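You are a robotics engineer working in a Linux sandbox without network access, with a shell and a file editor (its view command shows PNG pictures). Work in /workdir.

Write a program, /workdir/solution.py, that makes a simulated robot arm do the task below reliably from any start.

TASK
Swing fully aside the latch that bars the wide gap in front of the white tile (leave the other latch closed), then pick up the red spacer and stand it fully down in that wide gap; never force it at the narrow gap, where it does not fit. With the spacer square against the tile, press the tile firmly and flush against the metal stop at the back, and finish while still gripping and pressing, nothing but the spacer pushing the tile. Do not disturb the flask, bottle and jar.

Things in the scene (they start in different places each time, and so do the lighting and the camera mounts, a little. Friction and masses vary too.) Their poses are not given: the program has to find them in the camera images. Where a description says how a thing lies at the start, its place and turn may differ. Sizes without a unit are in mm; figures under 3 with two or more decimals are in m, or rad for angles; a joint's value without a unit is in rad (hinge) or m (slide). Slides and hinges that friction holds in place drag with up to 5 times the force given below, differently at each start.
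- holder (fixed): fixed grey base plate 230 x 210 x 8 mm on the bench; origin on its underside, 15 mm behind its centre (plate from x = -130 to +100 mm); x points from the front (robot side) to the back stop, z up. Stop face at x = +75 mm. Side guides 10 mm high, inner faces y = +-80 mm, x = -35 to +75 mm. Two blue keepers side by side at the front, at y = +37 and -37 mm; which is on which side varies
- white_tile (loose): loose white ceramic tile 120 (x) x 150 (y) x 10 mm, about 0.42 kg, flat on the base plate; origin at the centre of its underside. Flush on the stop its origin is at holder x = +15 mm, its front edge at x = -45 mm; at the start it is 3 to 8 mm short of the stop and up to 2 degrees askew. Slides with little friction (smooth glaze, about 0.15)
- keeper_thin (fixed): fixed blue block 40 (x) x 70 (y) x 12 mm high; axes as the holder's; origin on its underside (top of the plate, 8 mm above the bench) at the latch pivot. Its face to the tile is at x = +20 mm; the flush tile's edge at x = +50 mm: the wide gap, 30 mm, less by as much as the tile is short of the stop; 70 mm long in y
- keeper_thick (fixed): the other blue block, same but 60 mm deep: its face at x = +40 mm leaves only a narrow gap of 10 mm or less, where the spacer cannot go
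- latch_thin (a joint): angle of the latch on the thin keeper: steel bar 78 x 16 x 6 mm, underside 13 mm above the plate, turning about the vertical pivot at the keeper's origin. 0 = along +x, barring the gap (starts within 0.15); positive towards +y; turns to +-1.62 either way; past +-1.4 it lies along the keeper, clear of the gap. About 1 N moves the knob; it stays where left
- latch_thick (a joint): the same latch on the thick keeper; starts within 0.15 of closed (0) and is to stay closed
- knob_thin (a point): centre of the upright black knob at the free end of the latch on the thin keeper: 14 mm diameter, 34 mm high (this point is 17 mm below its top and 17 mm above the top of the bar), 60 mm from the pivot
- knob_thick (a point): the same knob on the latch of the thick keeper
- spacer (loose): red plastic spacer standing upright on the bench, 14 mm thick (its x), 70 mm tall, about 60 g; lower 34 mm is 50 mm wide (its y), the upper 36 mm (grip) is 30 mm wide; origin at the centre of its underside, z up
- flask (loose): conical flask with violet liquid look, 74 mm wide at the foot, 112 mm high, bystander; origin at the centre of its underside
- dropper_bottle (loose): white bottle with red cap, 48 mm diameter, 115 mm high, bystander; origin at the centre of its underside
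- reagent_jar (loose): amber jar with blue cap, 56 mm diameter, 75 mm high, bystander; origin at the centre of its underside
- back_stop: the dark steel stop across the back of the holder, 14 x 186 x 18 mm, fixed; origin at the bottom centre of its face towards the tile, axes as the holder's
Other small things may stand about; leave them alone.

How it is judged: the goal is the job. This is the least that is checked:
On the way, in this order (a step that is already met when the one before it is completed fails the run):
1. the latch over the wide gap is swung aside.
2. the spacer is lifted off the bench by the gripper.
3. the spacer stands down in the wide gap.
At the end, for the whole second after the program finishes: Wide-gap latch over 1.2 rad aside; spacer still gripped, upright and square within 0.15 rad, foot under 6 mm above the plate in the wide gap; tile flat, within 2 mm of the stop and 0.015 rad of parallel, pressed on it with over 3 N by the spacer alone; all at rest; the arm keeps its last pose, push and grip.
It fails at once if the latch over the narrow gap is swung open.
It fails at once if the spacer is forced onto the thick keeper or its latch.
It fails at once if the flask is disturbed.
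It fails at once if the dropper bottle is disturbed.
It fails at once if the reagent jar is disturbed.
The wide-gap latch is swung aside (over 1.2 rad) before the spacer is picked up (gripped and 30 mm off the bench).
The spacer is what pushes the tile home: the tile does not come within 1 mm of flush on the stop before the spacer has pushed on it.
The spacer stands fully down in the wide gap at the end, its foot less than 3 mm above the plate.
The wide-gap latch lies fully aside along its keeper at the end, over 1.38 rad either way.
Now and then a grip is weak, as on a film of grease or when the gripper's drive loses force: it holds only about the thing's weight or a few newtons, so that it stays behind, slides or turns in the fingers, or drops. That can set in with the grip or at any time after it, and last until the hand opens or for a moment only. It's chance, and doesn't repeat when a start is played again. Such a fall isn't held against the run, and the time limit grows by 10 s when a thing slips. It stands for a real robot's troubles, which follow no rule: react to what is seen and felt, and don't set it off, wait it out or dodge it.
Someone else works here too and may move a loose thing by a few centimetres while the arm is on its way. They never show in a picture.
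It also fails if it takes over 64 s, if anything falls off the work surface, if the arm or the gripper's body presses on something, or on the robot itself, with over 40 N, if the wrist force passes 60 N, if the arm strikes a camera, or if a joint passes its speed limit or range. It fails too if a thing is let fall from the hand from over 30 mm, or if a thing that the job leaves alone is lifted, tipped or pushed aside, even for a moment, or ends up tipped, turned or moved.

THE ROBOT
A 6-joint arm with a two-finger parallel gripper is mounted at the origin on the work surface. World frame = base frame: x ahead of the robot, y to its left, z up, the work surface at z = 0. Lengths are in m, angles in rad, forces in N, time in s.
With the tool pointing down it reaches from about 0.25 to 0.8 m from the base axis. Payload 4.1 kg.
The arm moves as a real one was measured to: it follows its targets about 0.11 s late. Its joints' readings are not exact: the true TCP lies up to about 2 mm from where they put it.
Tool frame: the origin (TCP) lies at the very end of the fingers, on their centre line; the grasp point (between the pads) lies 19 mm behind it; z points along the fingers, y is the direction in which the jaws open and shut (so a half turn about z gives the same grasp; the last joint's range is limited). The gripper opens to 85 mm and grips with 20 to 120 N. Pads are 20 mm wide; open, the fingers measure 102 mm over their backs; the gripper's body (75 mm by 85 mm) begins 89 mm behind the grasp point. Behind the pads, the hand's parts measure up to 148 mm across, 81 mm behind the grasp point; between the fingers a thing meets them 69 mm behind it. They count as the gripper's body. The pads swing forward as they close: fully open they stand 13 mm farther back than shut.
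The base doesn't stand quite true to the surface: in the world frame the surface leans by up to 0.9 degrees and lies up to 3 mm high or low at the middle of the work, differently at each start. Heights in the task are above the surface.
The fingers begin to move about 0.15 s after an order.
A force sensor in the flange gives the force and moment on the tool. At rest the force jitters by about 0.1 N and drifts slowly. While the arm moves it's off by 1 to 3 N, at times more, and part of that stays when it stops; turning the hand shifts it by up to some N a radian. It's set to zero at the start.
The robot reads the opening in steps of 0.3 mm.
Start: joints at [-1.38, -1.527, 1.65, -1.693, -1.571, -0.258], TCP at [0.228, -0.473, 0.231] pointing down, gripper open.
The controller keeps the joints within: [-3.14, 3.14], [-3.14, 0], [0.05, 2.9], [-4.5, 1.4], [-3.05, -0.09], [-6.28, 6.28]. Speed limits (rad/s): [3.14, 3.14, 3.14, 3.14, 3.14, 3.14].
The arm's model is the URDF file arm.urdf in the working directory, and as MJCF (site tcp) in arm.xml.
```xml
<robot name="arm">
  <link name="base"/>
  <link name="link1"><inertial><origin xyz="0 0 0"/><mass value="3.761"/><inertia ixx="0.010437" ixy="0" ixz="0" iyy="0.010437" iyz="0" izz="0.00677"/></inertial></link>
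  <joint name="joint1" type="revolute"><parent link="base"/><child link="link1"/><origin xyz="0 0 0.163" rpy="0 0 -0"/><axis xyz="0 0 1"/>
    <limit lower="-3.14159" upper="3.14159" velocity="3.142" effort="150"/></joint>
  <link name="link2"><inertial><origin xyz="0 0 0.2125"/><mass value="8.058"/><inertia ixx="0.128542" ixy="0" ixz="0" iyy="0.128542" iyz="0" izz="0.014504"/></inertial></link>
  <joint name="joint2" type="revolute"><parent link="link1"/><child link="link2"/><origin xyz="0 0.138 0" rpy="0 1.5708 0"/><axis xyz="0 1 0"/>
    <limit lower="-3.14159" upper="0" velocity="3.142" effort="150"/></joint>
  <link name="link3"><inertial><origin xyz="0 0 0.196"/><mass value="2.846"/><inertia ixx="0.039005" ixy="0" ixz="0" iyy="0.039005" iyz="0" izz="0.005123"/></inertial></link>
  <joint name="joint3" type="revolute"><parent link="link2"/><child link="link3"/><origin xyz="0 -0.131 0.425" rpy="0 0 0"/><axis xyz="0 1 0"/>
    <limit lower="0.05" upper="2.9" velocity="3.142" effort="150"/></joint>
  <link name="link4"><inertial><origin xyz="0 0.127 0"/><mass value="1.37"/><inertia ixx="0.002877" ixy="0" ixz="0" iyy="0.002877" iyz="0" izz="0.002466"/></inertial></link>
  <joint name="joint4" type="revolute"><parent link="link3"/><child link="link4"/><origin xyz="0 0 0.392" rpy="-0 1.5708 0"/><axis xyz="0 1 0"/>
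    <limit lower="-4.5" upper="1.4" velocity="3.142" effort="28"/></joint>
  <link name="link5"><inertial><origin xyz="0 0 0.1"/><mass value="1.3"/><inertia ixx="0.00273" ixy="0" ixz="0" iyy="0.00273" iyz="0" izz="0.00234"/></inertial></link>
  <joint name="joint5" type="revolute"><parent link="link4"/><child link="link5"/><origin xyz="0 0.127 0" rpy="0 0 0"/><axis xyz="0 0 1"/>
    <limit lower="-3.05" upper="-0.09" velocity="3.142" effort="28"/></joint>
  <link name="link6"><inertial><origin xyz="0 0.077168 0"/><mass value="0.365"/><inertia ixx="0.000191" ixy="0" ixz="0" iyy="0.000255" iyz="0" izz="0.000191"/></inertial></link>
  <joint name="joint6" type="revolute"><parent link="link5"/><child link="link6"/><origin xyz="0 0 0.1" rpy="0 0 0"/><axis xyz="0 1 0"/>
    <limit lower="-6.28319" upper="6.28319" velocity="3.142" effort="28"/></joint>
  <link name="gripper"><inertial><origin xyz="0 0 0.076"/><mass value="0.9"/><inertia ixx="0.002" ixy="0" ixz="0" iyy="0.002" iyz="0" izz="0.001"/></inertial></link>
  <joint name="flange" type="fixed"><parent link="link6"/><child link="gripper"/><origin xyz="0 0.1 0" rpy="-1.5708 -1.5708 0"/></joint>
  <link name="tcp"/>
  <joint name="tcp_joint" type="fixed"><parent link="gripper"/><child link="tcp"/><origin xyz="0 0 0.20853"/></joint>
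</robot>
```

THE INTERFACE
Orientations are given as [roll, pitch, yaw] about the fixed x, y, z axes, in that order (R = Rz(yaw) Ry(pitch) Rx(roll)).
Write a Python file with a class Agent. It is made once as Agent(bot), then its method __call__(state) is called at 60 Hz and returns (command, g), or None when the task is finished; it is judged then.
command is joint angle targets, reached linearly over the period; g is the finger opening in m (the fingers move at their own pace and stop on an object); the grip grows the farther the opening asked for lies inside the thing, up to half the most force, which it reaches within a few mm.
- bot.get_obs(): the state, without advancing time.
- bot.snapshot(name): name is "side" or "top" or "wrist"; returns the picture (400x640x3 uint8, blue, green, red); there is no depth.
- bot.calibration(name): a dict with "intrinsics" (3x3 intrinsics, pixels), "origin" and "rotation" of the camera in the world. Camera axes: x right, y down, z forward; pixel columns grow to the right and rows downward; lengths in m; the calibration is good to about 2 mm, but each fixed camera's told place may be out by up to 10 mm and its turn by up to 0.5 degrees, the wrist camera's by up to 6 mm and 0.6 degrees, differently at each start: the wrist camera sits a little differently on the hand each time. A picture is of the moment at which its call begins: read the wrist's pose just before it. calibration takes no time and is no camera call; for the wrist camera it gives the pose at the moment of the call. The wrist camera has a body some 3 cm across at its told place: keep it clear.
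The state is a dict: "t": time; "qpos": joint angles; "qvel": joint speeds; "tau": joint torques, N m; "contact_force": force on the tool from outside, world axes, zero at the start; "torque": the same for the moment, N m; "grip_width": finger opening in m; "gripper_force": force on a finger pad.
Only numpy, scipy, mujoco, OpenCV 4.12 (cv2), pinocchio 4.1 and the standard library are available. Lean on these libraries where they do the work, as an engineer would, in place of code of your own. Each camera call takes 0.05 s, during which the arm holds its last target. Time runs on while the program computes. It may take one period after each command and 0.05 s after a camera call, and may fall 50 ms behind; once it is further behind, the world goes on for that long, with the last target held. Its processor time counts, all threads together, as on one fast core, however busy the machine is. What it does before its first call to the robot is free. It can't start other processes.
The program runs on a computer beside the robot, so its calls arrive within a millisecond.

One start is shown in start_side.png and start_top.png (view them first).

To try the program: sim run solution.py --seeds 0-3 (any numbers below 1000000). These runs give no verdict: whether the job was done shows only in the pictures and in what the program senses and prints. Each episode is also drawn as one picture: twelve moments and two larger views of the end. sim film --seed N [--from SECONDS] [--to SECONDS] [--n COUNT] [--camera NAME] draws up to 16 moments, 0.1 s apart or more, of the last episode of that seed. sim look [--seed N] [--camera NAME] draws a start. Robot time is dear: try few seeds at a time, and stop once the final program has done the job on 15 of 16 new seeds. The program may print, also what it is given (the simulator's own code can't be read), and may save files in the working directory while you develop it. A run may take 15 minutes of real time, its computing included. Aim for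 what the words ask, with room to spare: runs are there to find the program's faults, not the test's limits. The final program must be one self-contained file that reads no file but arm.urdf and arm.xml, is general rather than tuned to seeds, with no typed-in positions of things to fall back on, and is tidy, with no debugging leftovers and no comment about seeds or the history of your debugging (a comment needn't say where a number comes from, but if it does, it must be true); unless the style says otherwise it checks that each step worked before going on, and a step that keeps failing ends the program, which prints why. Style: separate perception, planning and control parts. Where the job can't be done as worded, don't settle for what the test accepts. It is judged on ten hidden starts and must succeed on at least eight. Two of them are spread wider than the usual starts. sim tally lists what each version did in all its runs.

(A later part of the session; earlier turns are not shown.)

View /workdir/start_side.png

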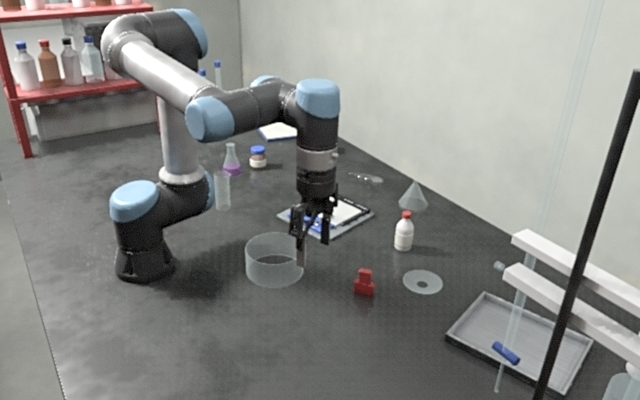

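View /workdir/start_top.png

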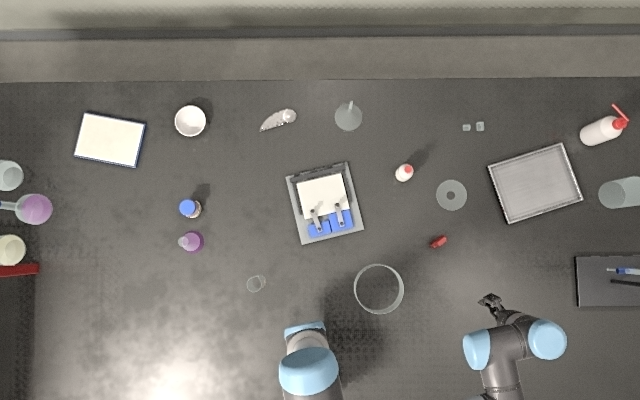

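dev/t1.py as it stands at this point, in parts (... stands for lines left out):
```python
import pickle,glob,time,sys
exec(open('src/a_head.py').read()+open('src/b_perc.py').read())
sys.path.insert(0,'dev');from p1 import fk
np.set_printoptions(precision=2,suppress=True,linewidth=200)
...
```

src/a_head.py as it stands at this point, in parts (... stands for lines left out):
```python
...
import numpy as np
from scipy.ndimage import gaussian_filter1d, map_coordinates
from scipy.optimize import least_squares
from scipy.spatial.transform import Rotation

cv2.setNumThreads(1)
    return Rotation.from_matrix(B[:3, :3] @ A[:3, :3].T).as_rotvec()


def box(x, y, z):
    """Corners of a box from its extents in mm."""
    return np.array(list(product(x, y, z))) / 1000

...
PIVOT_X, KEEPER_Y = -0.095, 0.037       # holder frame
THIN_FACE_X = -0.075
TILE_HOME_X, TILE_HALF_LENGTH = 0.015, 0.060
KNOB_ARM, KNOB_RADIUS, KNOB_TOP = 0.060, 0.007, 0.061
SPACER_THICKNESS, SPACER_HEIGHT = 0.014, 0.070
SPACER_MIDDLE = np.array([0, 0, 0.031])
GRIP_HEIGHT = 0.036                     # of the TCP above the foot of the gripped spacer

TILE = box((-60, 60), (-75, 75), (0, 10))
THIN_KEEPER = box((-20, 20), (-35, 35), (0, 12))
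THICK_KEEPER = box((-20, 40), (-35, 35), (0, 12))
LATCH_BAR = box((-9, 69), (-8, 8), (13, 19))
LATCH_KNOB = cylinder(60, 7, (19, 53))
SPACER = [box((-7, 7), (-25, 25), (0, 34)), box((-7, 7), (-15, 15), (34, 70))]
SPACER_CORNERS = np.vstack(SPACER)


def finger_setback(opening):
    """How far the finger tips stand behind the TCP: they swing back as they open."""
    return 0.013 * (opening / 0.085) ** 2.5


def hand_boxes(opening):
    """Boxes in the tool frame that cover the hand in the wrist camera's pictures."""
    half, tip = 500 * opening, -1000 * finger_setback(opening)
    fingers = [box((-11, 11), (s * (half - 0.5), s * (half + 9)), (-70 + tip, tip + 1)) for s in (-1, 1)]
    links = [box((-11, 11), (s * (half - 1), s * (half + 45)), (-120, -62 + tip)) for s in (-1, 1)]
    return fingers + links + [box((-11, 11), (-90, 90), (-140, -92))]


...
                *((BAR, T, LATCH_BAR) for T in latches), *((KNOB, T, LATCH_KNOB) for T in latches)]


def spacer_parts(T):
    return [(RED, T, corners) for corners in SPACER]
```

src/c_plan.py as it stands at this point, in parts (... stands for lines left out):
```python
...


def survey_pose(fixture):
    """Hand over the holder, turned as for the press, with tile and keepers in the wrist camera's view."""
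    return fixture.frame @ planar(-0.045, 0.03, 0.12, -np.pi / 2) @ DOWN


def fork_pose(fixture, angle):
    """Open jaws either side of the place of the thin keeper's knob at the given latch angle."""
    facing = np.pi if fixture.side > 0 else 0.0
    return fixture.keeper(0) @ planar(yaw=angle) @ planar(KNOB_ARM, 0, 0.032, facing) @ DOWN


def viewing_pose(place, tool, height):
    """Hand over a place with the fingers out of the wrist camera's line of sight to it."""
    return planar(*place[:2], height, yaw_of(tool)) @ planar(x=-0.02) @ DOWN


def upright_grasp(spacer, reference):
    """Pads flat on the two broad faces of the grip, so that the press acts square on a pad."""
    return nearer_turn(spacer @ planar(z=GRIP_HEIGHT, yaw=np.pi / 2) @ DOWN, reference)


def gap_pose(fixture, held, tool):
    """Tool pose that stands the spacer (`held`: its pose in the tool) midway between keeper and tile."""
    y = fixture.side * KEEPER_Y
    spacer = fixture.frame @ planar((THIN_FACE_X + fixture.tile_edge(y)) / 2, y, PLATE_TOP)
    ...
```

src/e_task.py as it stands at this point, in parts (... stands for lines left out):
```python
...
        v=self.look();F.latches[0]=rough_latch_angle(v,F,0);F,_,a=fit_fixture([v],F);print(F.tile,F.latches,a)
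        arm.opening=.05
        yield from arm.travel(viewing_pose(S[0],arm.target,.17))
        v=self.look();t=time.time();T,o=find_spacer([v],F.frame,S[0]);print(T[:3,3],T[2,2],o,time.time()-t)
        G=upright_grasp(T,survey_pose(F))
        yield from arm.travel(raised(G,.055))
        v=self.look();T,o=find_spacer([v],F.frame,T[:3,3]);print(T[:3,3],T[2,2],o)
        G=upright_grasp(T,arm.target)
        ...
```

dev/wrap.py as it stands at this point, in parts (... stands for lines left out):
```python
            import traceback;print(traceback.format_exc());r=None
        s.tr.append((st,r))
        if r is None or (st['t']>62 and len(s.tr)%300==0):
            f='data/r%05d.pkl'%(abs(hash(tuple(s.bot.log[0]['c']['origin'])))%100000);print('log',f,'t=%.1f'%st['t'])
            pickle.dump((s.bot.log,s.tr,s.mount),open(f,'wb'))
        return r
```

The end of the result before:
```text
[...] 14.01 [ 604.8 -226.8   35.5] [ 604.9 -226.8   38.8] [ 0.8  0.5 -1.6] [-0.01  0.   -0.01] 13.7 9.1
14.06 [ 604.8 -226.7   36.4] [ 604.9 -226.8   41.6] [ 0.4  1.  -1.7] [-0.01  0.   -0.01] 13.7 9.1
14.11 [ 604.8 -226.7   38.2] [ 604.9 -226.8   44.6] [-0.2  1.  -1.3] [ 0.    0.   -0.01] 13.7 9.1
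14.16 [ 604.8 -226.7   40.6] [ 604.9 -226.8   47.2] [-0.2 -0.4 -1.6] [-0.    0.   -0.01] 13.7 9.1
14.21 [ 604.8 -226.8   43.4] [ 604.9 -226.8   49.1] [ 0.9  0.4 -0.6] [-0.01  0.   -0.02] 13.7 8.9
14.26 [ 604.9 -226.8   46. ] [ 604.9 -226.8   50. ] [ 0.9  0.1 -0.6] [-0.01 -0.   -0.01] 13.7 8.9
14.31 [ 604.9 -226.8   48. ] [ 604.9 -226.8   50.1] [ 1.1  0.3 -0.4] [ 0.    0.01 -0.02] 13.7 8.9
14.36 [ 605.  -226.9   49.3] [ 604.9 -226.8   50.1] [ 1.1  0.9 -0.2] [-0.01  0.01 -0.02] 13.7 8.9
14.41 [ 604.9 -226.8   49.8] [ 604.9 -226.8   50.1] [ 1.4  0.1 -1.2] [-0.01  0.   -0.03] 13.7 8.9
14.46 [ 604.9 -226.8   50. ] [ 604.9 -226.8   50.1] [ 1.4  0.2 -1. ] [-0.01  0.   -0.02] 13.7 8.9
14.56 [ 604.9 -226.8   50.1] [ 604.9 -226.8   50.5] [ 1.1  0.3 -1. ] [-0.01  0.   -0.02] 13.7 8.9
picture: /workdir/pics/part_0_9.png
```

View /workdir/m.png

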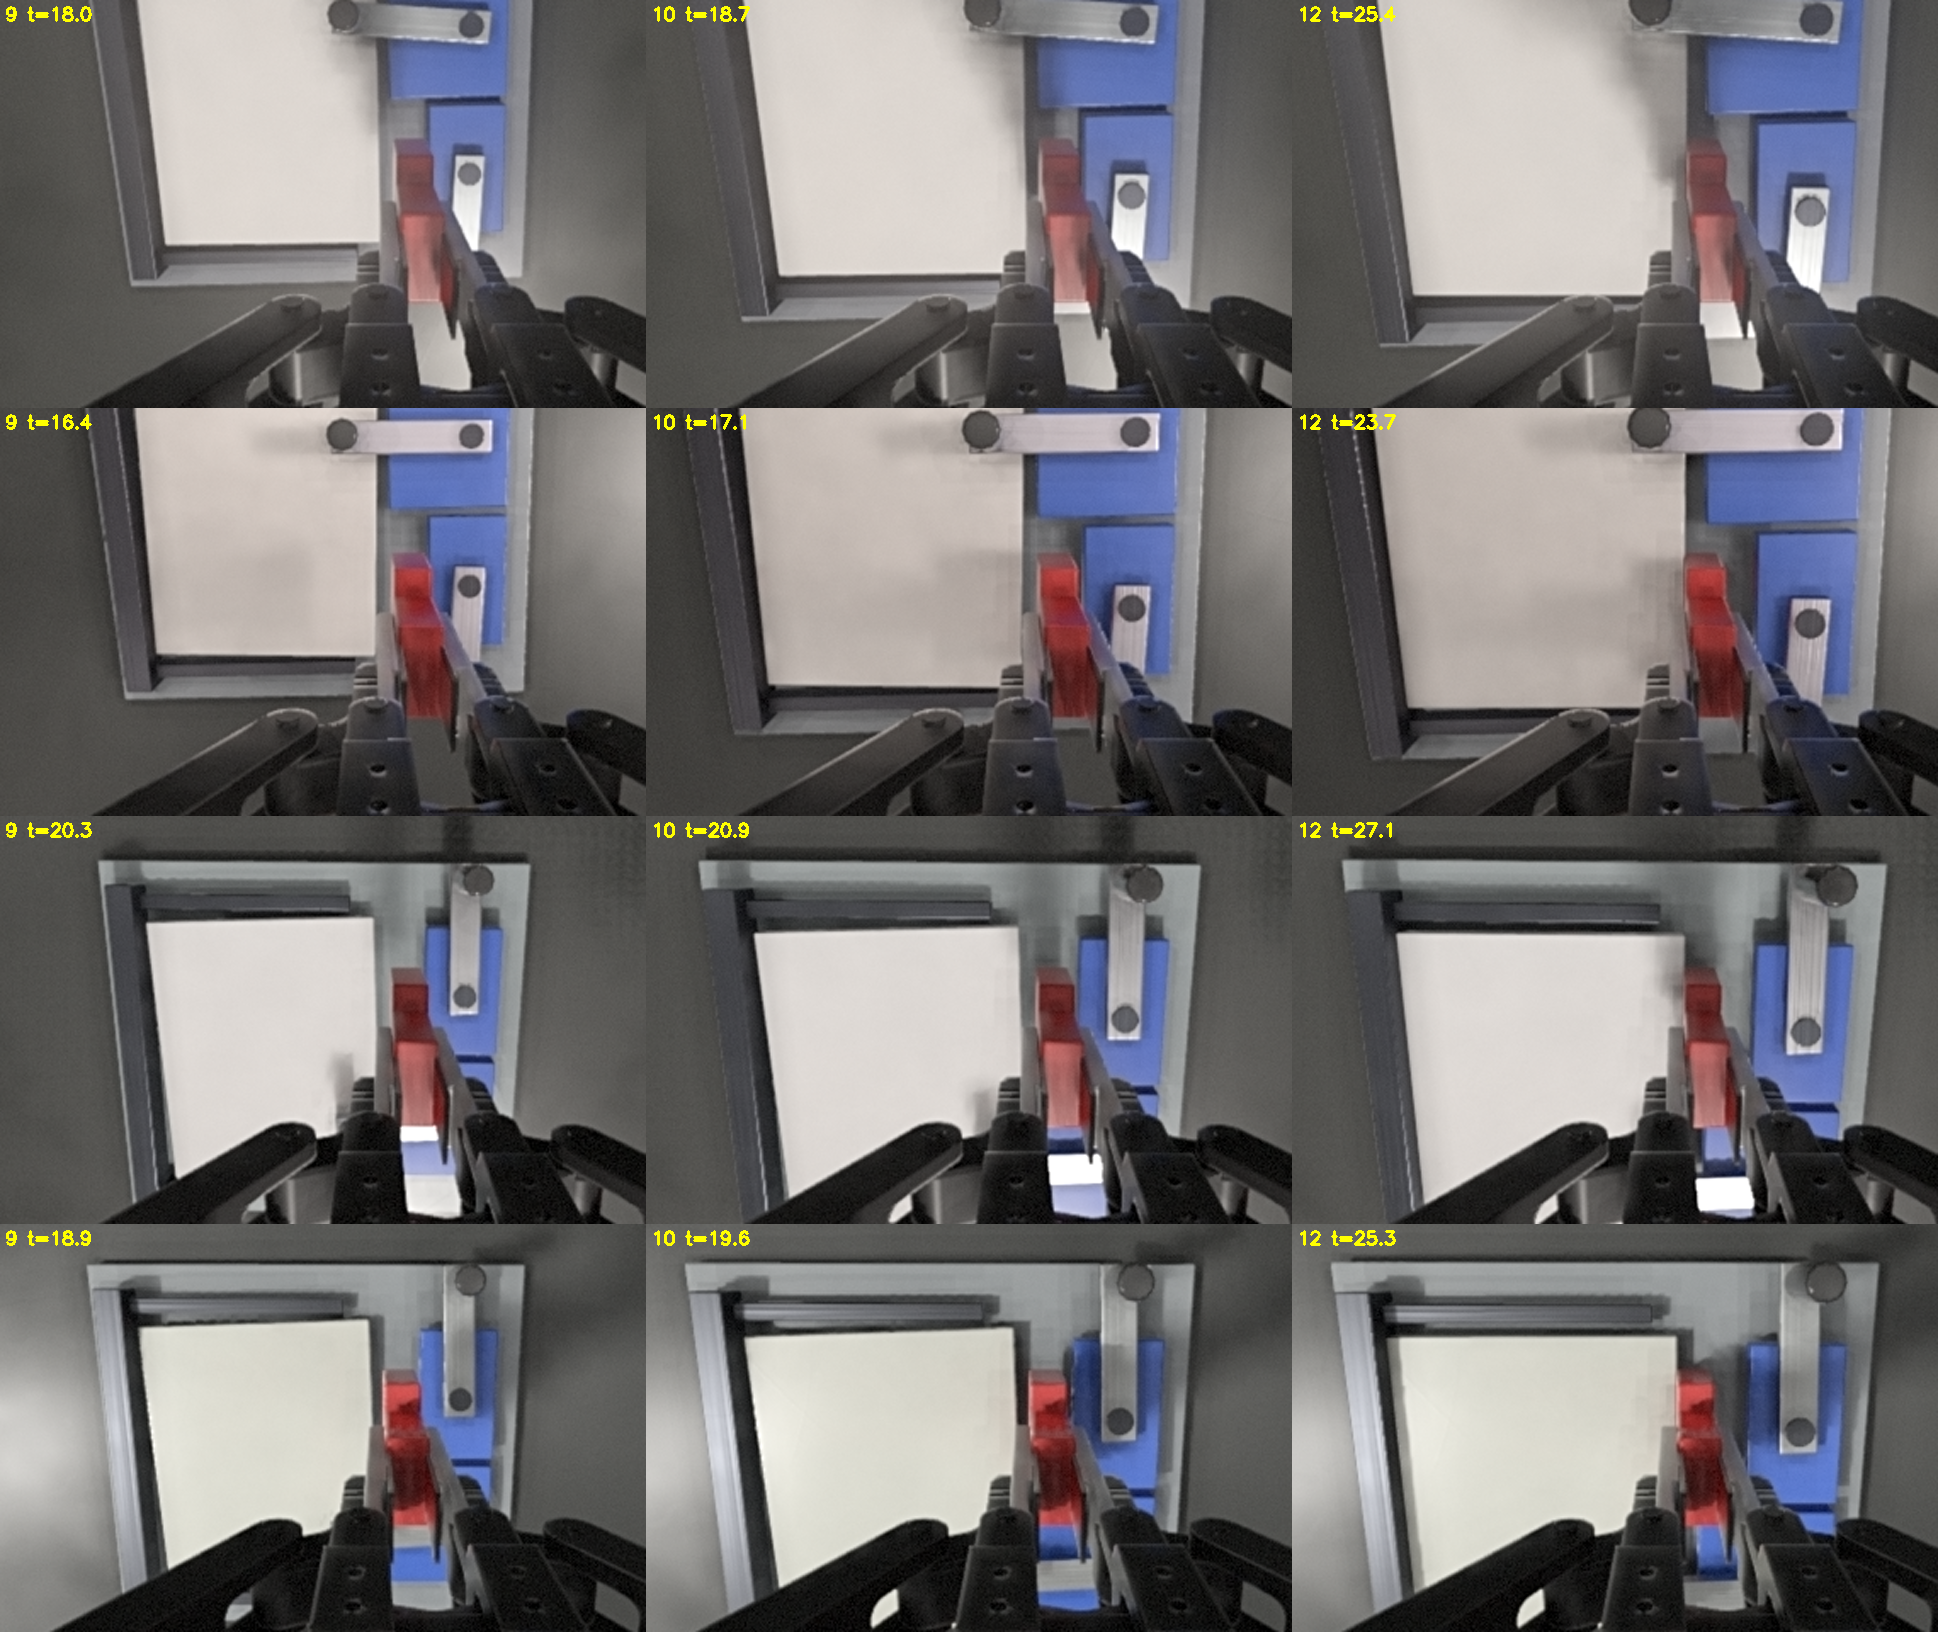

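```bash
cd /workdir; python - <<'E'
s=open('src/a_head.py').read()
s=s.replace("from scipy.spatial.transform","from scipy.spatial import KDTree\nfrom scipy.spatial.transform")
s=s.replace('''def box(x, y, z):
    """Corners of a box from its extents in mm."""''','''def lean(T):
    """Angle between T's z axis and straight up."""
    return np.arccos(np.clip(T[2, 2], -1, 1))


def box(x, y, z):
    """All points with the given coordinates in mm: with two of each, the corners of a box."""''')
s=s.replace("KNOB_ARM, KNOB_RADIUS, KNOB_TOP = 0.060, 0.007, 0.061","KNOB_ARM, KNOB_RADIUS = 0.060, 0.007")
s=s.replace("TILE = box(","PLATE = box((-130, 100), (-105, 105), (0, 8))\nSTOP = box((75, 89), (-93, 93), (8, 26))\nGUIDES = [box((-35, 75), (s * 80, s * 93), (8, 18)) for s in (-1, 1)]\nTILE = box(",1)
s=s.replace('''SPACER_CORNERS = np.vstack(SPACER)
''','''SPACER_CORNERS = np.vstack(SPACER)
UPRIGHT, FLAT, ON_EDGE = pose(), pose(turn=(0, np.pi / 2, 0)), pose(turn=(np.pi / 2, 0, 0))
UPSIDE_DOWN = pose(turn=(np.pi, 0, 0))
HALF_TURN = planar(yaw=np.pi)


def middle_height(resting):
    """Height of the spacer's middle above what it rests on."""
    return transform(resting, SPACER_MIDDLE)[2] - transform(resting, SPACER_CORNERS)[:, 2].min()


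def spacer_pose(middle, yaw, resting):
    return planar(*middle, yaw) @ resting @ pose(-SPACER_MIDDLE)
''')
s=s.replace('''

def spacer_parts''','''
    def solids(self):
        """(pose, corners) of everything on the holder that the hand could hit."""
        return [(self.frame, corners) for corners in (PLATE, STOP, *GUIDES)] + [part[1:] for part in self.parts()]

    def support_height(self, point):
        """Height in the holder frame of the surface under a world point: bench, plate or what lies on it."""
        x, y, _ = transform(inverse(self.frame), point)
        if not (-0.13 < x < 0.10 and abs(y) < 0.105):
            return 0.0
        in_gap = THIN_FACE_X < x < self.tile_edge(y) and y * self.side > 0
        return PLATE_TOP if in_gap or abs(y) > 0.08 or x < -0.115 else PLATE_TOP + 0.010


def spacer_parts''')
open('src/a_head.py','w').write(s)

s=open('src/b_perc.py').read()
s=s[:s.index("RESTING = [")]
s+='''def resting_spread(T):
    """Spread for a spacer that may slide and turn on a surface, but hardly rise or lean."""
    up = np.abs(T[2, :3]) > 0.7
    return np.r_[np.where(up, 0.0005, 0.01), np.where(up, 0.2, 0.002)]


def spacer_sightings(top):
    """Places where the top camera sees a red thing of the spacer's size, likeliest first.
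    Red caps rank last, because their white bottles show beside them."""
    sightings = []
    for patch in top.blobs(RED, 3, 15):
        place = top.on_plane(patch.mean(axis=0), 0.03)[0]
        if len(patch) < 500 and place[0] > 0.1 and 0.25 < np.hypot(*place[:2]) < 0.85:
            x, y, w, h = cv2.boundingRect(patch.astype(np.int32))
            around = top.colour[WHITE][max(y - 5, 0):y + h + 5, max(x - 5, 0):x + w + 5]
            sightings.append((np.percentile(around, 90) - np.median(around), place))
    return [place for _, place in sorted(sightings, key=lambda sighting: sighting[0])]


def yaws_for(resting, count):
    """Distinct turns about the vertical; a standing spacer looks the same after half a turn."""
    return np.arange(count if abs(resting[2, 2]) > 0.99 else 2 * count) * np.pi / count


def find_spacer(view, fixture, near):
    """Try each way the spacer can rest on each red patch around `near`. Returns pose and overlap."""
    guesses = []
    for patch, resting in product(view.blobs(RED, 5, 150), (UPRIGHT, FLAT, ON_EDGE, UPSIDE_DOWN)):
        middle = view.on_plane(patch.mean(axis=0), middle_height(resting) + PLATE_TOP)[0]
        if np.linalg.norm(middle[:2] - near[:2]) > 0.2:
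            continue
        height = middle_height(resting) + fixture.support_height(middle)
        x, y, _ = transform(inverse(fixture.frame), view.on_plane(patch.mean(axis=0), height)[0])
        guesses += [fixture.frame @ spacer_pose((x, y, height), yaw, resting) for yaw in yaws_for(resting, 10)]
    guesses.sort(key=lambda T: -red_overlap(view, T))
    fits = [fit_spacer([view], T, resting_spread(T)) for T in guesses[:4]]
    return max(fits, key=lambda fit: fit[1], default=(None, 0.0))


def find_fallen_spacer(views, near):
    """The spacer in any pose, also leaning on something, from two views. Returns pose and overlap."""
    rows = []
    for view in views:
        centres = [patch.mean(axis=0) for patch in view.blobs(RED, 7, 150)]
        if not centres:
            return None, 0.0
        centre = min(centres, key=lambda c: np.linalg.norm(c - view.project(near)))
        rows += [centre[i] * view.projection[2] - view.projection[i] for i in (0, 1)]
    middle = np.linalg.lstsq(np.array(rows)[:, :3], -np.array(rows)[:, 3], rcond=None)[0]
    attitudes = [pose(turn=(0, a, 0)) for a in np.linspace(0, np.pi, 7)] + [ON_EDGE]
    attitudes += [pose(turn=(0, np.pi / 2, 0)) @ planar(yaw=a) for a in (-0.6, 0.6)]
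    guesses = [spacer_pose(middle, yaw, attitude) for attitude in attitudes for yaw in yaws_for(attitude, 8)]
    guesses.sort(key=lambda T: -sum(red_overlap(view, T) for view in views))
    fits = [fit_spacer(views, T, [0.01] * 3 + [0.2] * 3, (10, 6, 4, 2.5)) for T in guesses[:8]]
    return max(fits, key=lambda fit: fit[1])


def grip_mark(view):
    """Tool x at which the held spacer's top is seen to end between the fingers. It shifts if the spacer slips."""
    xs = np.arange(-34, 20, 0.25)
    line = transform(view.tool, box(xs, (-3, 0, 3), [1000 * (GRIP_HEIGHT - SPACER_HEIGHT)]))
    redness = view.sample(view.colour[RED], view.project(line)).reshape(-1, 3).mean(axis=1)
    first = np.argmax(redness > 30)
    return xs[np.argmax(redness > (redness[first:first + 10].max() + 10) / 2)] / 1000


def fit_held_spacer(view, held, mark_shift):
    """Pose in the tool of a spacer that has slid or turned between the pads."""
    guesses = [pose((0, 0, slide * mark_shift)) @ pose((0, 0, -0.017), (0, turn, 0)) @ pose((0, 0, 0.017)) @ held
               for slide, turn in product((0, 2.2), (-0.3, 0, 0.3))]
    fits = [fit_spacer([view], view.tool @ guess, [0.0005, 0.003, 0.003, 0.1, 0.003, 0.003]) for guess in guesses]
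    return inverse(view.tool) @ max(fits, key=lambda fit: fit[1])[0]


def find_clutter(top, seen_fixture, fixture, spacer_place):
    """Points (x, y) on the outlines of whatever else stands on the smooth bench, glassware included.
    `seen_fixture` is the holder as the top camera placed it, which shows that camera's offset."""
    smooth = cv2.GaussianBlur(top.colour[WHITE], (0, 0), 1.0)
    slope = cv2.magnitude(cv2.Sobel(smooth, cv2.CV_32F, 1, 0), cv2.Sobel(smooth, cv2.CV_32F, 0, 1)) / 8
    points = top.on_plane(np.argwhere(slope > 4.5)[:, ::-1], 0.02)
    x, y, _ = transform(inverse(seen_fixture.frame), points).T
    other = ((abs(x + 0.015) > 0.14) | (abs(y) > 0.13)) & (np.linalg.norm(points - spacer_place, axis=1) > 0.07)
    return points[other, :2] + fixture.frame[:2, 3] - seen_fixture.frame[:2, 3]


'''
s=s.replace("def fit_fixture(views, guess, calibrate=False):","def fit_fixture(views, guess, calibrate=False, in_front=()):").replace("        return fixture_at(x).parts()","        return fixture_at(x).parts() + [(HAND, T, corners) for _, T, corners in in_front]")
s=s.replace("which needs views with the hand turned differently. Returns fixture, mounting error and agreement.","which needs views with the hand turned differently. The parts `in_front` hide some of the holder.\n    Returns fixture, mounting error and agreement.")
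s=s.replace("        points, pixels, normals = outline_samples(view, T, corners, top_only=label == WHITE)","        if label == HAND:\n            continue\n        points, pixels, normals = outline_samples(view, T, corners, top_only=label == WHITE)")
s=s.replace("def render(self, parts, with_hand=True):","def render(self, parts):").replace("if with_hand and self.tool","if self.tool")
open('src/b_perc.py','w').write(s)

s=open('src/d_ctrl.py').read()
a=s.index("def straight(");b=s.index("class Arm")
s=s[:a]+s[b:]
s=s.replace('''        self.force_zero = np.zeros(3)
''','''        self.force_zero = np.zeros(3)
        self.held_width = None      # size of the thing in the jaws
        self.lost_at = None         # where the hand was when the jaws closed on nothing

    def sense(self, state):
        self.state = state
        if self.held_width and self.lost_at is None and state["grip_width"] < self.held_width - 0.007:
            self.lost_at = self.tool[:3, 3]

    @property
    def grips_firmly(self):
        return self.lost_at is None and self.state["gripper_force"] > FIRM_GRIP
''')
s=s.replace("JOINT_RANGE =","FIRM_GRIP = 45.0        # N on a pad; a sound grip has about 60\nJOINT_RANGE =",1)
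a=s.index("    def travel(");b=s.index("    def set_jaws")
s=s[:a]+'''    def travel(self, T):
        """Go to T, by way of the travel height unless it is close by, and come to rest."""
        if np.linalg.norm(T[:2, 3] - self.target[:2, 3]) > 0.08 or np.linalg.norm(T[:3, 2] - self.target[:3, 2]) > 0.2:
            if self.target[2, 3] < TRAVEL_HEIGHT - 0.005:
                yield from self.move(at_height(self.target, TRAVEL_HEIGHT))
            if T[2, 3] < TRAVEL_HEIGHT - 0.005:
                yield from self.move(at_height(T, TRAVEL_HEIGHT))
        yield from self.move(T)
        yield from self.settle()

'''+s[b:]
s=s.replace('''    def creep(''','''    def grip(self, width):
        """Close on a thing of the given width; returns whether it is held firmly."""
        yield from self.set_jaws(0.0)
        self.held_width, self.lost_at = width, None
        return self.grips_firmly and abs(self.state["grip_width"] - width) < 0.006

    def release(self, opening):
        self.held_width = None
        yield from self.set_jaws(opening)

    def creep(''')
a=s.index("    def regulate(")
s=s[:a]+'''    def touch_down(self, T, margin=0.005):
        """Lower to T and feel for the surface within the margin around it; returns whether it was felt there."""
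        if not (yield from self.approach(raised(T, margin), 0.04, force_limit=6.0)):
            return False
        yield from self.tare()
        return (yield from self.creep(np.array([0, 0, -1.0]), 2 * margin + 0.002, 0.007, 3.0))

    def regulate(self, axes, wanted, seconds, drift=(0, 0, 0)):
        """Steer the forces with which the tool pushes along the axes (rows) towards the wanted values,
        while shifting it by `drift`. Ends early if the grip gives way."""
        for _ in range(round(seconds * RATE)):
            if not self.grips_firmly:
                return
            velocity = np.clip(FORCE_GAIN * (wanted + axes @ self.force), -0.004, 0.004) @ axes
            yield from self.step(pose((velocity + np.asarray(drift) / seconds) / RATE) @ self.target)


'''
s=s.replace("JOINT_RANGE =","FORCE_GAIN = 0.0004     # m/s per N\nJOINT_RANGE =",1)
open('src/d_ctrl.py','w').write(s)
E
cat > src/c_plan.py <<'E'
# ---------------------------------------------------------------------------------------------- planning

DOWN = pose(turn=(np.pi, 0, 0))     # fingers down; jaws along y, camera on the +x side
TRAVEL_HEIGHT = 0.17                # of the TCP; clears the bystanders, also with the spacer in the hand
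CLUTTER_HEIGHT = 0.12
FORK_OPENING = 0.026                # straddles a knob without gripping it
FORK_PLAY = np.arcsin((FORK_OPENING / 2 - KNOB_RADIUS) / KNOB_ARM)
LATCH_ASIDE = 1.56
PICK_OPENING = 0.044
JAW_ROOM = 0.018                    # extra opening around a fallen spacer
MAX_TILT = np.radians(56)


def at_height(T, height):
    return raised(T, height - T[2, 3])


def tilt_and_yaw(T):
    """Split a tool orientation into a yaw about the vertical and the level rotation vector that tilts it."""
    axis = np.cross((0, 0, -1), T[:3, 2])
    tilt = axis * lean(T @ DOWN) / max(np.linalg.norm(axis), 1e-9)
    return tilt, yaw_of(pose(turn=-tilt) @ T)


def straight(A, B):
    """Path from tool pose A to B as a function of 0..1. Large turns keep the camera side from passing
    through +y, so that the last joint never winds up."""
    (tilt_a, yaw_a), (tilt_b, yaw_b) = tilt_and_yaw(A), tilt_and_yaw(B)
    turn = (yaw_b - yaw_a + np.pi) % (2 * np.pi) - np.pi
    if abs(turn) > 1.0:
        turn = (yaw_b - np.pi / 2) % (2 * np.pi) - (yaw_a - np.pi / 2) % (2 * np.pi)
    return lambda u: (pose(A[:3, 3] + u * (B[:3, 3] - A[:3, 3]), tilt_a + u * (tilt_b - tilt_a))
                      @ planar(yaw=yaw_a + u * turn) @ DOWN)


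def nearest_turn(options, reference):
    return min(options, key=lambda option: np.linalg.norm(turn_between(reference, option)))


def survey_pose(fixture):
    """Hand over the holder, turned as for the press, with tile and keepers in the wrist camera's view."""
    return fixture.frame @ planar(-0.045, 0.045, 0.13, -np.pi / 2) @ DOWN


def fork_pose(fixture, angle):
    """Open jaws either side of the place of the thin keeper's knob at the given latch angle."""
    facing = np.pi if fixture.side > 0 else 0.0
    return fixture.keeper(0) @ planar(yaw=angle) @ planar(KNOB_ARM, 0, 0.032, facing) @ DOWN


def viewing_pose(place, height, sideways=0.0):
    """Hand over a place with the fingers out of the wrist camera's line of sight to it."""
    return planar(*place[:2], height, -np.pi / 2) @ planar(-0.03, sideways) @ DOWN


def upright_grasp(spacer, reference):
    """Pads flat on the two broad faces of the grip, so that the press acts square on a pad."""
    grasp = spacer @ planar(z=GRIP_HEIGHT, yaw=np.pi / 2) @ DOWN
    return nearest_turn((grasp, grasp @ HALF_TURN), reference)


def gap_pose(fixture, held, reference):
    """Tool pose that stands the spacer (`held`: its pose in the tool) midway between keeper and tile."""
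    y = fixture.side * KEEPER_Y
    spacer = fixture.frame @ planar((THIN_FACE_X + fixture.tile_edge(y)) / 2, y, PLATE_TOP)
    return nearest_turn((spacer @ inverse(held), spacer @ HALF_TURN @ inverse(held)), reference)


def hand_spheres(opening):
    """Spheres (x, y, z, radius; tool frame) that cover fingers, gripper body, camera and wrist."""
    half, tip = opening / 2, -finger_setback(opening)
    pads = [(x, s * (half + 0.004), tip - z, 0.004)
            for s, x, z in product((-1, 1), (-0.007, 0.007), np.arange(0.004, 0.06, 0.008))]
    links = [(0, s * y, z, 0.02) for s in (-1, 1) for y, z in ((half + 0.016, -0.075), (0.054, -0.1))]
    body = [(0, 0, -0.14, 0.048), (0, 0, -0.2, 0.048), (0.065, -0.012, -0.19, 0.025), (0, 0, -0.3, 0.1)]
    return np.array(pads + links + body)


class Surroundings:
    """Distances from the hand to the holder, which are accurate, and to the clutter, which are rough."""

    def __init__(self, fixture, clutter):
        self.solids = [(inverse(T), corners.min(axis=0), corners.max(axis=0)) for T, corners in fixture.solids()]
        self.clutter = KDTree(clutter)

    def holder_room(self, tool, opening):
        spheres = hand_spheres(opening)
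        centres = transform(tool, spheres[:, :3])
        local = [(transform(to_part, centres), low, high) for to_part, low, high in self.solids]
        return min((np.linalg.norm(p - np.clip(p, low, high), axis=1) - spheres[:, 3]).min() for p, low, high in local)

    def clutter_room(self, tool, opening):
        spheres = hand_spheres(opening)
        centres = transform(tool, spheres[:, :3])
        beside, above = self.clutter.query(centres[:, :2])[0], np.maximum(centres[:, 2] - CLUTTER_HEIGHT, 0)
        return (np.hypot(beside, above) - spheres[:, 3]).min()


def fingertip_height(tool, opening):
    half, tip = 500 * opening + 7, -1000 * finger_setback(opening)
    return transform(tool, box((-10, 10), (-half, half), [tip]))[:, 2].min()


def grasps_around(spacer):
    """(tool pose, width) of the grasps across the spacer's thickness or width that come from above."""
    floor = transform(spacer, SPACER_CORNERS)[:, 2].min()
    for height, yaw, width in ((0.055, 0, 0.030), (0.017, 0, 0.050),
                               (0.052, np.pi / 2, SPACER_THICKNESS), (0.017, np.pi / 2, SPACER_THICKNESS)):
        for pitch in np.radians(np.arange(0, 360, 10)):
            tool = spacer @ planar(z=height, yaw=yaw) @ DOWN @ pose(turn=(0, pitch, 0)) @ planar(z=0.008)
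            if lean(tool @ DOWN) < MAX_TILT:
                tool = raised(tool, max(0.0, floor + 0.002 - fingertip_height(tool, width)))
                yield nearest_turn((tool, tool @ HALF_TURN), planar(yaw=-np.pi / 2) @ DOWN), width


def plan_righting(spacer, fixture, surroundings, spot, reachable):
    """A pick and a place (tool poses, and the width gripped) that stand the spacer on the bench at `spot`.
    Where no grasp has room for that, the plan lays it there instead, turned so that the next one has."""
    x, y, _ = transform(inverse(fixture.frame), spot)
    goals = []
    for resting in (UPRIGHT, UPRIGHT @ HALF_TURN, FLAT, FLAT @ HALF_TURN, ON_EDGE, ON_EDGE @ HALF_TURN):
        standing = resting[2, 2] > 0.99
        for yaw in yaws_for(resting, 6):
            goal = fixture.frame @ spacer_pose((x, y, middle_height(resting)), yaw, resting)
            next_grasp = pose(transform(goal, (0, 0, 0.05)), np.cross((0, 0, 0.7), goal[:3, 2])) @ DOWN
            goals.append((goal, standing, np.inf if standing else surroundings.clutter_room(next_grasp, 0.05)))
    plans = []
    for pick, width in grasps_around(spacer):
        opening = width + JAW_ROOM
        if min(surroundings.holder_room(pick, w) for w in (width, opening)) < 0.0005:
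            continue
        pick_room, tool_on_spacer = surroundings.clutter_room(pick, opening), inverse(spacer) @ pick
        for goal, standing, next_room in goals:
            place = goal @ tool_on_spacer
            tilts = np.array([lean(pick @ DOWN), lean(place @ DOWN)])
            if tilts[1] > MAX_TILT or fingertip_height(inverse(fixture.frame) @ place, width) < 0.001:
                continue
            room = min(pick_room, next_room, surroundings.clutter_room(place, opening), 0.04)
            effort = 0.2 * tilts @ tilts + 0.05 * np.linalg.norm(turn_between(pick, place)) + 2 * width
            plans.append((1.8 * standing + 40 * room - effort, pick, place, width))
    for _, pick, place, width in sorted(plans, key=lambda plan: -plan[0]):
        if (surroundings.holder_room(place, width + JAW_ROOM) > 0.005
                and all(reachable(T) and reachable(at_height(T, TRAVEL_HEIGHT)) for T in (pick, place))):
            return pick, place, width
    raise Failure("the spacer lies where the hand has no room to grasp it")


E
cat > src/e_task.py <<'E'
# -------------------------------------------------------------------------------------------------- task

PRESS_FORCE, SEAT_FORCE = 12.0, 3.0
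WIPE = 0.004            # sideways stroke that frees a tile wedged on one corner
GOOD_OVERLAP = 0.75


class Retry(Exception):
    """The spacer is not where or how it should be. It is out of the hand, somewhere near `place`."""

    def __init__(self, reason, place):
        super().__init__(reason)
        self.place = place


class Agent:
    def __init__(self, bot):
        self.kinematics = Kinematics()
        self.bot = bot
        self.arm = Arm(self.kinematics, bot.get_obs())
        self.start_pose = self.arm.target
        self.mount = np.zeros(6)                # wrist camera's mounting error
        self.fixture = self.clutter = None
        self.free_spot = None                   # where the spacer first stood
        self.held = self.mark = None            # the spacer's pose in the tool, and its grip mark
        self.slipped = False
        self.script = self.run()

    def __call__(self, state):
        self.arm.sense(state)
        try:
            return next(self.script, None)
        except Failure as reason:
            self.report(f"giving up: {reason}")
            return None

    def report(self, message):
        print(f"{self.arm.state['t']:5.1f} s  {message}")

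    def look(self, camera="wrist"):
        state, calibration = self.bot.get_obs(), self.bot.calibration(camera)
        image = self.bot.snapshot(camera)
        if camera != "wrist":
            return View(image, calibration)
        view = View(image, calibration, self.kinematics.forward(state["qpos"]), state["grip_width"])
        view.set_mount(self.mount)
        return view

    def run(self):
        top = self.look("top")
        seen_fixture, sightings = find_fixture(top), spacer_sightings(top)
        if seen_fixture is None or not sightings:
            raise Failure("the top camera does not show both the holder and the spacer")
        yield from self.survey(seen_fixture)
        yield from self.open_latch()
        place = self.free_spot = sightings[0]
        self.clutter = find_clutter(top, seen_fixture, self.fixture, place)
        for _ in range(7):
            try:
                spacer = yield from self.locate_spacer(place)
                if lean(spacer) > 0.15 or not self.has_room(spacer):
                    place = yield from self.stand_up(spacer)
                    continue
                yield from self.pick(spacer)
                yield from self.lift()
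                yield from self.insert()
                yield from self.press()
                return
            except Retry as retry:
                self.report(f"{retry}; trying again")
                place = retry.place
        raise Failure("the spacer could not be placed in several tries")

    # The holder and its latch

    def survey(self, rough):
        """Measure the holder, and the wrist camera's mounting, from two views a quarter turn apart."""
        self.arm.opening = FORK_OPENING
        for _ in range(2):
            yield from self.arm.travel(at_height(survey_pose(rough), TRAVEL_HEIGHT))
            first = self.look()
            rough = find_fixture(first) or rough
            yield from self.arm.travel(raised(fork_pose(rough, 0.0), 0.055))
            self.fixture, self.mount, agreement = fit_fixture([first, self.look()], rough, calibrate=True)
            if agreement > 0.7:
                return
        raise Failure("the holder's model does not fit the wrist camera's pictures")

    def open_latch(self):
        """Straddle the knob and lead it outwards, away from the other latch."""
        arm = self.arm
        for _ in range(3):
            fixture = self.fixture
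            start, end = fixture.latches[0], fixture.side * (LATCH_ASIDE + FORK_PLAY)
            yield from arm.travel(raised(fork_pose(fixture, start), 0.03))
            if (yield from arm.approach(fork_pose(fixture, start), 0.06)):
                yield from arm.follow(lambda u: fork_pose(fixture, start + u * (end - start)), 0.12, force_limit=15.0)
                yield from arm.move(pose(-fixture.side * 0.005 * inverse(DOWN)[1, 1] * np.sign(
                    arm.target[:3, 1] @ fixture.frame[:3, 0]) * 0 * arm.target[:3, 1]) @ arm.target)
            yield from arm.move(raised(arm.target, 0.04))
            yield from arm.travel(survey_pose(fixture))
            view = self.look()
            fixture.latches[0] = rough_latch_angle(view, fixture, 0)
            self.fixture = fit_fixture([view], fixture)[0]
            if self.fixture.side * self.fixture.latches[0] > 1.45:
                self.report(f"latch aside at {self.fixture.latches[0]:.2f} rad")
                return
        raise Failure("the latch does not swing fully aside")

    # Finding the spacer

    def locate_spacer(self, place):
        """Look around `place`; failing that, clear the top camera's view and try what it shows."""
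        self.arm.opening = PICK_OPENING
        spacer = yield from self.examine(place)
        if spacer is None:
            yield from self.arm.travel(self.start_pose)
            for sighting in spacer_sightings(self.look("top")):
                spacer = yield from self.examine(sighting)
                if spacer is not None:
                    break
            else:
                raise Failure("the spacer cannot be found")
        return spacer

    def examine(self, place):
        """The spacer's pose, if it is near `place`. Unless it plainly stands, two more views settle how it lies."""
        yield from self.arm.travel(viewing_pose(place, TRAVEL_HEIGHT))
        spacer, overlap = find_spacer(self.look(), self.fixture, place)
        if spacer is None or (overlap > 0.8 and lean(spacer) < 0.15):
            return spacer
        middle, views = transform(spacer, SPACER_MIDDLE), []
        for sideways in (-0.06, 0.06):
            yield from self.arm.move(viewing_pose(middle, TRAVEL_HEIGHT - 0.03, sideways))
            yield from self.arm.settle()
            views.append(self.look())
        spacer, overlap = find_fallen_spacer(views, middle)
        return spacer if overlap > GOOD_OVERLAP else None

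    def look_again(self, spacer):
        """Fresh pose of a standing spacer, which may have been moved; None if it no longer stands there."""
        view = self.look()
        seen, overlap = fit_spacer([view], spacer, resting_spread(spacer))
        if overlap < 0.85:
            seen, overlap = max((seen, overlap), find_spacer(view, self.fixture, spacer[:3, 3]), key=lambda fit: fit[1])
        return seen if overlap > GOOD_OVERLAP and lean(seen) < 0.15 else None

    # Handling the spacer

    def has_room(self, spacer):
        grasp = upright_grasp(spacer, self.arm.target)
        return Surroundings(self.fixture, self.clutter).holder_room(grasp, PICK_OPENING) > 0.002

    def let_go(self, reason, opening=PICK_OPENING):
        """Open the hand, withdraw upwards and start over with the spacer."""
        place = self.arm.tool[:3, 3] if self.arm.lost_at is None else self.arm.lost_at
        self.arm.lost_at = None
        yield from self.arm.release(opening)
        yield from self.arm.move(raised(self.arm.target, 0.05))
        raise Retry(reason, place)

    def stand_up(self, spacer):
        """Move a fallen or hemmed-in spacer to the free spot, upright if it can be. Returns where it is then."""
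        arm = self.arm
        self.report("the spacer has to be stood up on the bench first")
        pick, place, width = plan_righting(spacer, self.fixture, Surroundings(self.fixture, self.clutter),
                                           self.free_spot, lambda T: self.kinematics.solve(T, arm.q) is not None)
        arm.opening = opening = width + JAW_ROOM
        top = transform(spacer, SPACER_CORNERS)[:, 2].max()
        yield from arm.travel(raised(pick, top + 0.015 - fingertip_height(pick, opening)))
        if (yield from arm.approach(raised(pick, 0.004), 0.05)):
            yield from arm.tare()
            if (yield from arm.creep(np.array([0, 0, -1.0]), 0.004, 0.008, 3.0)):
                yield from arm.move(raised(arm.target, 0.001 + finger_setback(opening) - finger_setback(width)))
            yield from arm.settle()
        held = inverse(arm.target) @ spacer
        if not (yield from arm.grip(width)):
            yield from self.let_go("no firm grip on the fallen spacer", opening)
        place = place @ inverse(pick) @ spacer @ inverse(held)
        yield from arm.move(raised(arm.target, 0.02), 0.1)
        yield from arm.move(at_height(arm.target, TRAVEL_HEIGHT))
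        if arm.lost_at is None:
            yield from arm.travel(raised(place, 0.015))
        if arm.lost_at is not None:
            yield from self.let_go("the spacer fell", opening)
        yield from arm.touch_down(place, margin=0.007)
        yield from arm.release(opening)
        yield from arm.move(raised(arm.target, 0.07))
        return transform(place @ held, SPACER_MIDDLE)

    def pick(self, spacer):
        """Close the jaws on the standing spacer, looking at it again on the way down."""
        arm, reference = self.arm, survey_pose(self.fixture)
        for height, tolerance in ((0.05, 0.02), (0.0, 0.003)):
            grasp = reference = upright_grasp(spacer, reference)
            yield from arm.travel(raised(grasp, height or 0.042))
            if not height and not (yield from arm.approach(grasp, 0.06)):
                yield from self.let_go("the fingers met something")
            seen = self.look_again(spacer)
            if seen is None or np.linalg.norm(seen[:2, 3] - spacer[:2, 3]) > tolerance:
                yield from self.let_go("the spacer has moved")
            spacer = seen
        if not (yield from arm.grip(SPACER_THICKNESS)):
            yield from self.let_go("the grip is not firm")
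        view = self.look()
        spacer = fit_spacer([view], spacer, [0.002, 0.001, 0.001, 0.002, 0.002, 0.002])[0]
        self.held, self.mark, self.slipped = inverse(view.tool) @ spacer, grip_mark(view), False
        if self.fixture.support_height(spacer[:3, 3]) == 0 and self.stands_where_first_seen(spacer):
            self.free_spot = spacer[:3, 3]

    def stands_where_first_seen(self, spacer):
        return np.linalg.norm(spacer[:2, 3] - self.free_spot[:2]) < 0.05

    def check_grip(self):
        """Look at and feel the grip, note any slip, and return the view. Starts over if the spacer fell."""
        if self.arm.lost_at is not None:
            yield from self.let_go("the spacer fell")
        view = self.look()
        mark = grip_mark(view)
        if abs(mark - self.mark) > 0.0015:
            self.held, self.mark, self.slipped = fit_held_spacer(view, self.held, mark - self.mark), mark, True
        return view

    @property
    def grip_is_sound(self):
        return self.arm.grips_firmly and not self.slipped

    def lift(self):
        """Lift the spacer a little; if the grip gives way, put it back to grip it anew."""
        arm = self.arm
        stood = arm.target @ self.held
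        yield from arm.move(raised(arm.target, 0.015), 0.06)
        yield from arm.settle()
        yield from self.check_grip()
        if not self.grip_is_sound:
            yield from arm.touch_down(stood @ inverse(self.held), margin=0.002)
            yield from self.let_go("the grip gave way on lifting")

    def insert(self):
        """Carry the spacer over the wide gap and lower it until it stands on the plate."""
        arm = self.arm
        if np.linalg.norm(gap_pose(self.fixture, self.held, arm.target)[:2, 3] - arm.target[:2, 3]) > 0.01:
            yield from arm.move(at_height(arm.target, TRAVEL_HEIGHT), 0.3)
            yield from arm.travel(at_height(gap_pose(self.fixture, self.held, survey_pose(self.fixture)), TRAVEL_HEIGHT))
            yield from self.check_grip()
        yield from arm.move(raised(gap_pose(self.fixture, self.held, arm.target), 0.022), 0.3)
        yield from arm.settle()
        view = yield from self.check_grip()
        self.measure_fixture(view)
        goal = gap_pose(self.fixture, self.held, arm.target)
        yield from arm.move(raised(goal, 0.018))
        seated = yield from arm.touch_down(goal)
        yield from arm.settle()
        yield from self.check_grip()
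        if not self.grip_is_sound:
            yield from self.let_go("the grip gave way on the way to the gap")
        if not seated:
            yield from self.let_go("the spacer did not come down on the plate")
        self.report("spacer down in the wide gap")

    def measure_fixture(self, view):
        fixture, _, agreement = fit_fixture([view], self.fixture, in_front=spacer_parts(view.tool @ self.held))
        if agreement < 0.5:
            raise Failure("the holder is not seen where it should be")
        fixture.latches = self.fixture.latches
        self.fixture = fixture

    def press(self):
        """Push the tile home and keep pressing. Off-centre, it can wedge on its nearer back corner;
        a wipe towards the middle turns the friction round and lets it square up."""
        arm = self.arm
        forward, left, up = self.fixture.frame[:3, :3].T
        yield from arm.move(raised(arm.target, 0.0006))
        yield from arm.settle()
        yield from arm.tare()
        yield from arm.creep(forward, 0.018, 0.008, 5.0)
        for _ in range(2):
            yield from arm.regulate(forward[None], PRESS_FORCE, 1.0, drift=-self.fixture.side * WIPE * left)
            yield from arm.regulate(np.array([forward, -up]), np.array([PRESS_FORCE, SEAT_FORCE]), 1.0)
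            yield from arm.wait(0.2)
            self.measure_fixture((yield from self.check_grip()))
            push = -(yield from arm.wait(0.1)) @ forward
            short, skew = TILE_HOME_X - self.fixture.tile[0], self.fixture.tile[2]
            if not self.grip_is_sound:
                break
            if short < 0.001 and abs(skew) < 0.008 and push > PRESS_FORCE / 2:
                self.report(f"done: tile {1000 * short:.1f} mm from the stop, {skew:.3f} rad askew, pressed with {push:.1f} N")
                return
        reason = "the tile is not flush" if self.grip_is_sound else "the grip gave way while pressing"
        yield from arm.move(pose(-0.003 * forward) @ arm.target)
        yield from arm.settle()
        yield from self.let_go(reason)
E
python - <<'E'
s=open('/workdir/src/e_task.py').read()
a=s.index("                yield from arm.move(pose(-fixture.side");b=s.index("            yield from arm.move(raised(arm.target, 0.04))")
s=s[:a]+'''                reached = yaw_of(inverse(fork_pose(fixture, 0.0) @ DOWN) @ arm.target @ DOWN)
                yield from arm.move(fork_pose(fixture, reached - fixture.side * FORK_PLAY))
'''+s[b:]
open('/workdir/src/e_task.py','w').write(s)
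E
cat > dev/wrap.py <<'E'

import time,pickle,os
np.set_printoptions(precision=4,suppress=True,linewidth=250)
_A=Agent
class _Bot:
    def __init__(s,b): s.b=b;s.log=[]
    def get_obs(s): return s.b.get_obs()
    def calibration(s,n): return s.b.calibration(n)
    def snapshot(s,n):
        c=s.b.calibration(n);st=s.b.get_obs();im=s.b.snapshot(n);s.log.append(dict(n=n,c=c,st=st,im=im));return im
def _spy(name,show):
    f=globals()[name]
    def g(*a,**k):
        r=f(*a,**k);print('        ',name,show(r));return r
    globals()[name]=g
_sp=lambda r:None if r[0] is None else '%s up=%s %.2f'%(r[0][:3,3],r[0][2,:3],r[1])
_spy('find_spacer',_sp);_spy('find_fallen_spacer',_sp);_spy('fit_held_spacer',lambda H:(H[:3,3],H[:3,2]))
_spy('plan_righting',lambda r:(r[0][:3,3],r[0][:3,2],r[1][:3,3],r[1][:3,2],r[2]))
_gm=grip_mark;_marks=[]
def grip_mark(v):
    _marks.append(float(_gm(v)*1e3));return _marks[-1]/1e3
class Agent(_A):
    def __init__(s,bot): super().__init__(_Bot(bot));s.tr=[];s.dropped=False
    def __call__(s,st):
        try: r=super().__call__(st)
        except Exception:
            import traceback;print(traceback.format_exc());r=None
        if DROP and r is not None and not s.dropped and s.held is not None and DROP(s):
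            s.dropped=st['t'];print('inject drop',st['t'],s.arm.tool[:3,3])
        if s.dropped and r is not None and st['t']<s.dropped+.15: r=(r[0],.03)
        s.tr.append((st,r))
        if r is None or (st['t']>62 and len(s.tr)%100==0):
            f='data/r%05d.pkl'%(abs(hash(tuple(s.bot.log[0]['c']['origin'])))%100000);print('log',f,'t=%.1f'%st['t'],np.array(_marks))
            pickle.dump((s.bot.log,s.tr,s.mount),open(f,'wb'))
        return r
DROP=None
E
sh mk.sh; sim run dev/run.py --seeds 4-9 | grep -v drawn
```

```text
seed 4: ran (36.09 s, 0.09 s of it while the program computed)
  peaks (forces smoothed over 0.04 s; joint_speed as a share of its limit): {'wrist_N': 14.03, 'joint_speed': 0.69}
  printed:
     11.0 s  latch aside at -1.54 rad
             find_spacer [ 0.5461 -0.2468 -0.0013] up=[-0.0008  0.0039  1.    ] 0.86
             fit_held_spacer (array([0.0002, 0.0013, 0.0387]), array([-0.0175, -0.0026, -0.9998]))
     23.6 s  the grip gave way on the way to the gap; trying again
             find_spacer [0.587  0.043  0.0071] up=[-0.0047  0.0014  1.    ] 0.86
     30.9 s  spacer down in the wide gap
     34.8 s  done: tile -0.2 mm from the stop, 0.003 rad askew, pressed with 11.4 N
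    log data/r16448.pkl t=34.8 [-15.   -15.   -13.75 -13.25 -13.25 -12.75 -13.   -13.   -12.75 -13.25]
seed 5: ran (26.77 s, 0.08 s of it while the program computed)
  peaks (forces smoothed over 0.04 s; joint_speed as a share of its limit): {'wrist_N': 11.46, 'joint_speed': 0.69}
  printed:
      9.3 s  latch aside at 1.51 rad
             find_spacer [ 0.4641 -0.2135 -0.0049] up=[ 0.0093 -0.0088  0.9999] 0.89
     21.5 s  spacer down in the wide gap
     25.5 s  done: tile -0.3 mm from the stop, -0.001 rad askew, pressed with 11.5 N
    log data/r95670.pkl t=25.5 [-14.   -14.   -14.   -13.75 -13.75 -13.75]
seed 6: ran (24.39 s, 0.09 s of it while the program computed)
  peaks (forces smoothed over 0.04 s; joint_speed as a share of its limit): {'wrist_N': 12.38, 'joint_speed': 0.68}
  printed:
      8.4 s  latch aside at 1.55 rad
             find_spacer [ 0.4001 -0.1742  0.002 ] up=[ 0.0012 -0.0008  1.    ] 0.89
     19.3 s  spacer down in the wide gap
     23.1 s  done: tile -0.3 mm from the stop, -0.001 rad askew, pressed with 11.7 N
    log data/r70934.pkl t=23.1 [-14.75 -14.75 -14.75 -14.25 -14.25 -14.25]
seed 7: ran (34.33 s, 0.08 s of it while the program computed)
  peaks (forces smoothed over 0.04 s; joint_speed as a share of its limit): {'wrist_N': 16.39, 'joint_speed': 0.69}
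  printed:
     10.3 s  latch aside at -1.56 rad
             find_spacer [ 0.4539 -0.2005 -0.0013] up=[0.0041 0.0081 1.    ] 0.89
     18.9 s  the grip gave way on lifting; trying again
             find_spacer [ 0.4547 -0.2005 -0.0013] up=[0.0041 0.008  1.    ] 0.89
     28.8 s  spacer down in the wide gap
     33.0 s  done: tile -0.1 mm from the stop, -0.004 rad askew, pressed with 11.1 N
    log data/r38135.pkl t=33.0 [-13.5  -13.75 -13.5  -13.5  -13.   -12.75 -12.75 -12.75]
seed 8: ran (25.22 s, 0.09 s of it while the program computed)
  peaks (forces smoothed over 0.04 s; joint_speed as a share of its limit): {'wrist_N': 14.51, 'joint_speed': 0.69}; upsets: ['spacer was moved 16 mm at 10.2 s']
  printed:
      8.9 s  latch aside at 1.52 rad
             find_spacer [ 0.6055 -0.2269 -0.0005] up=[0.0038 0.0004 1.    ] 0.86
     19.6 s  spacer down in the wide gap
     23.9 s  done: tile -0.0 mm from the stop, 0.001 rad askew, pressed with 11.7 N
    log data/r30289.pkl t=23.9 [-15.   -15.   -14.5  -14.25 -14.25 -14.25]
seed 9: ran (25.56 s, 0.09 s of it while the program computed)
  peaks (forces smoothed over 0.04 s; joint_speed as a share of its limit): {'wrist_N': 11.49, 'joint_speed': 0.69}; upsets: ['spacer was moved 22 mm at 10.3 s']
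  printed:
      8.9 s  latch aside at 1.53 rad
             find_spacer [ 0.3783 -0.2654  0.0008] up=[0.0013 0.0017 1.    ] 0.89
     20.4 s  spacer down in the wide gap
     24.3 s  done: tile -0.3 mm from the stop, 0.001 rad askew, pressed with 11.6 N
    log data/r60639.pkl t=24.3 [-15.5  -15.5  -15.25 -15.   -15.   -15.  ]
6 run
```

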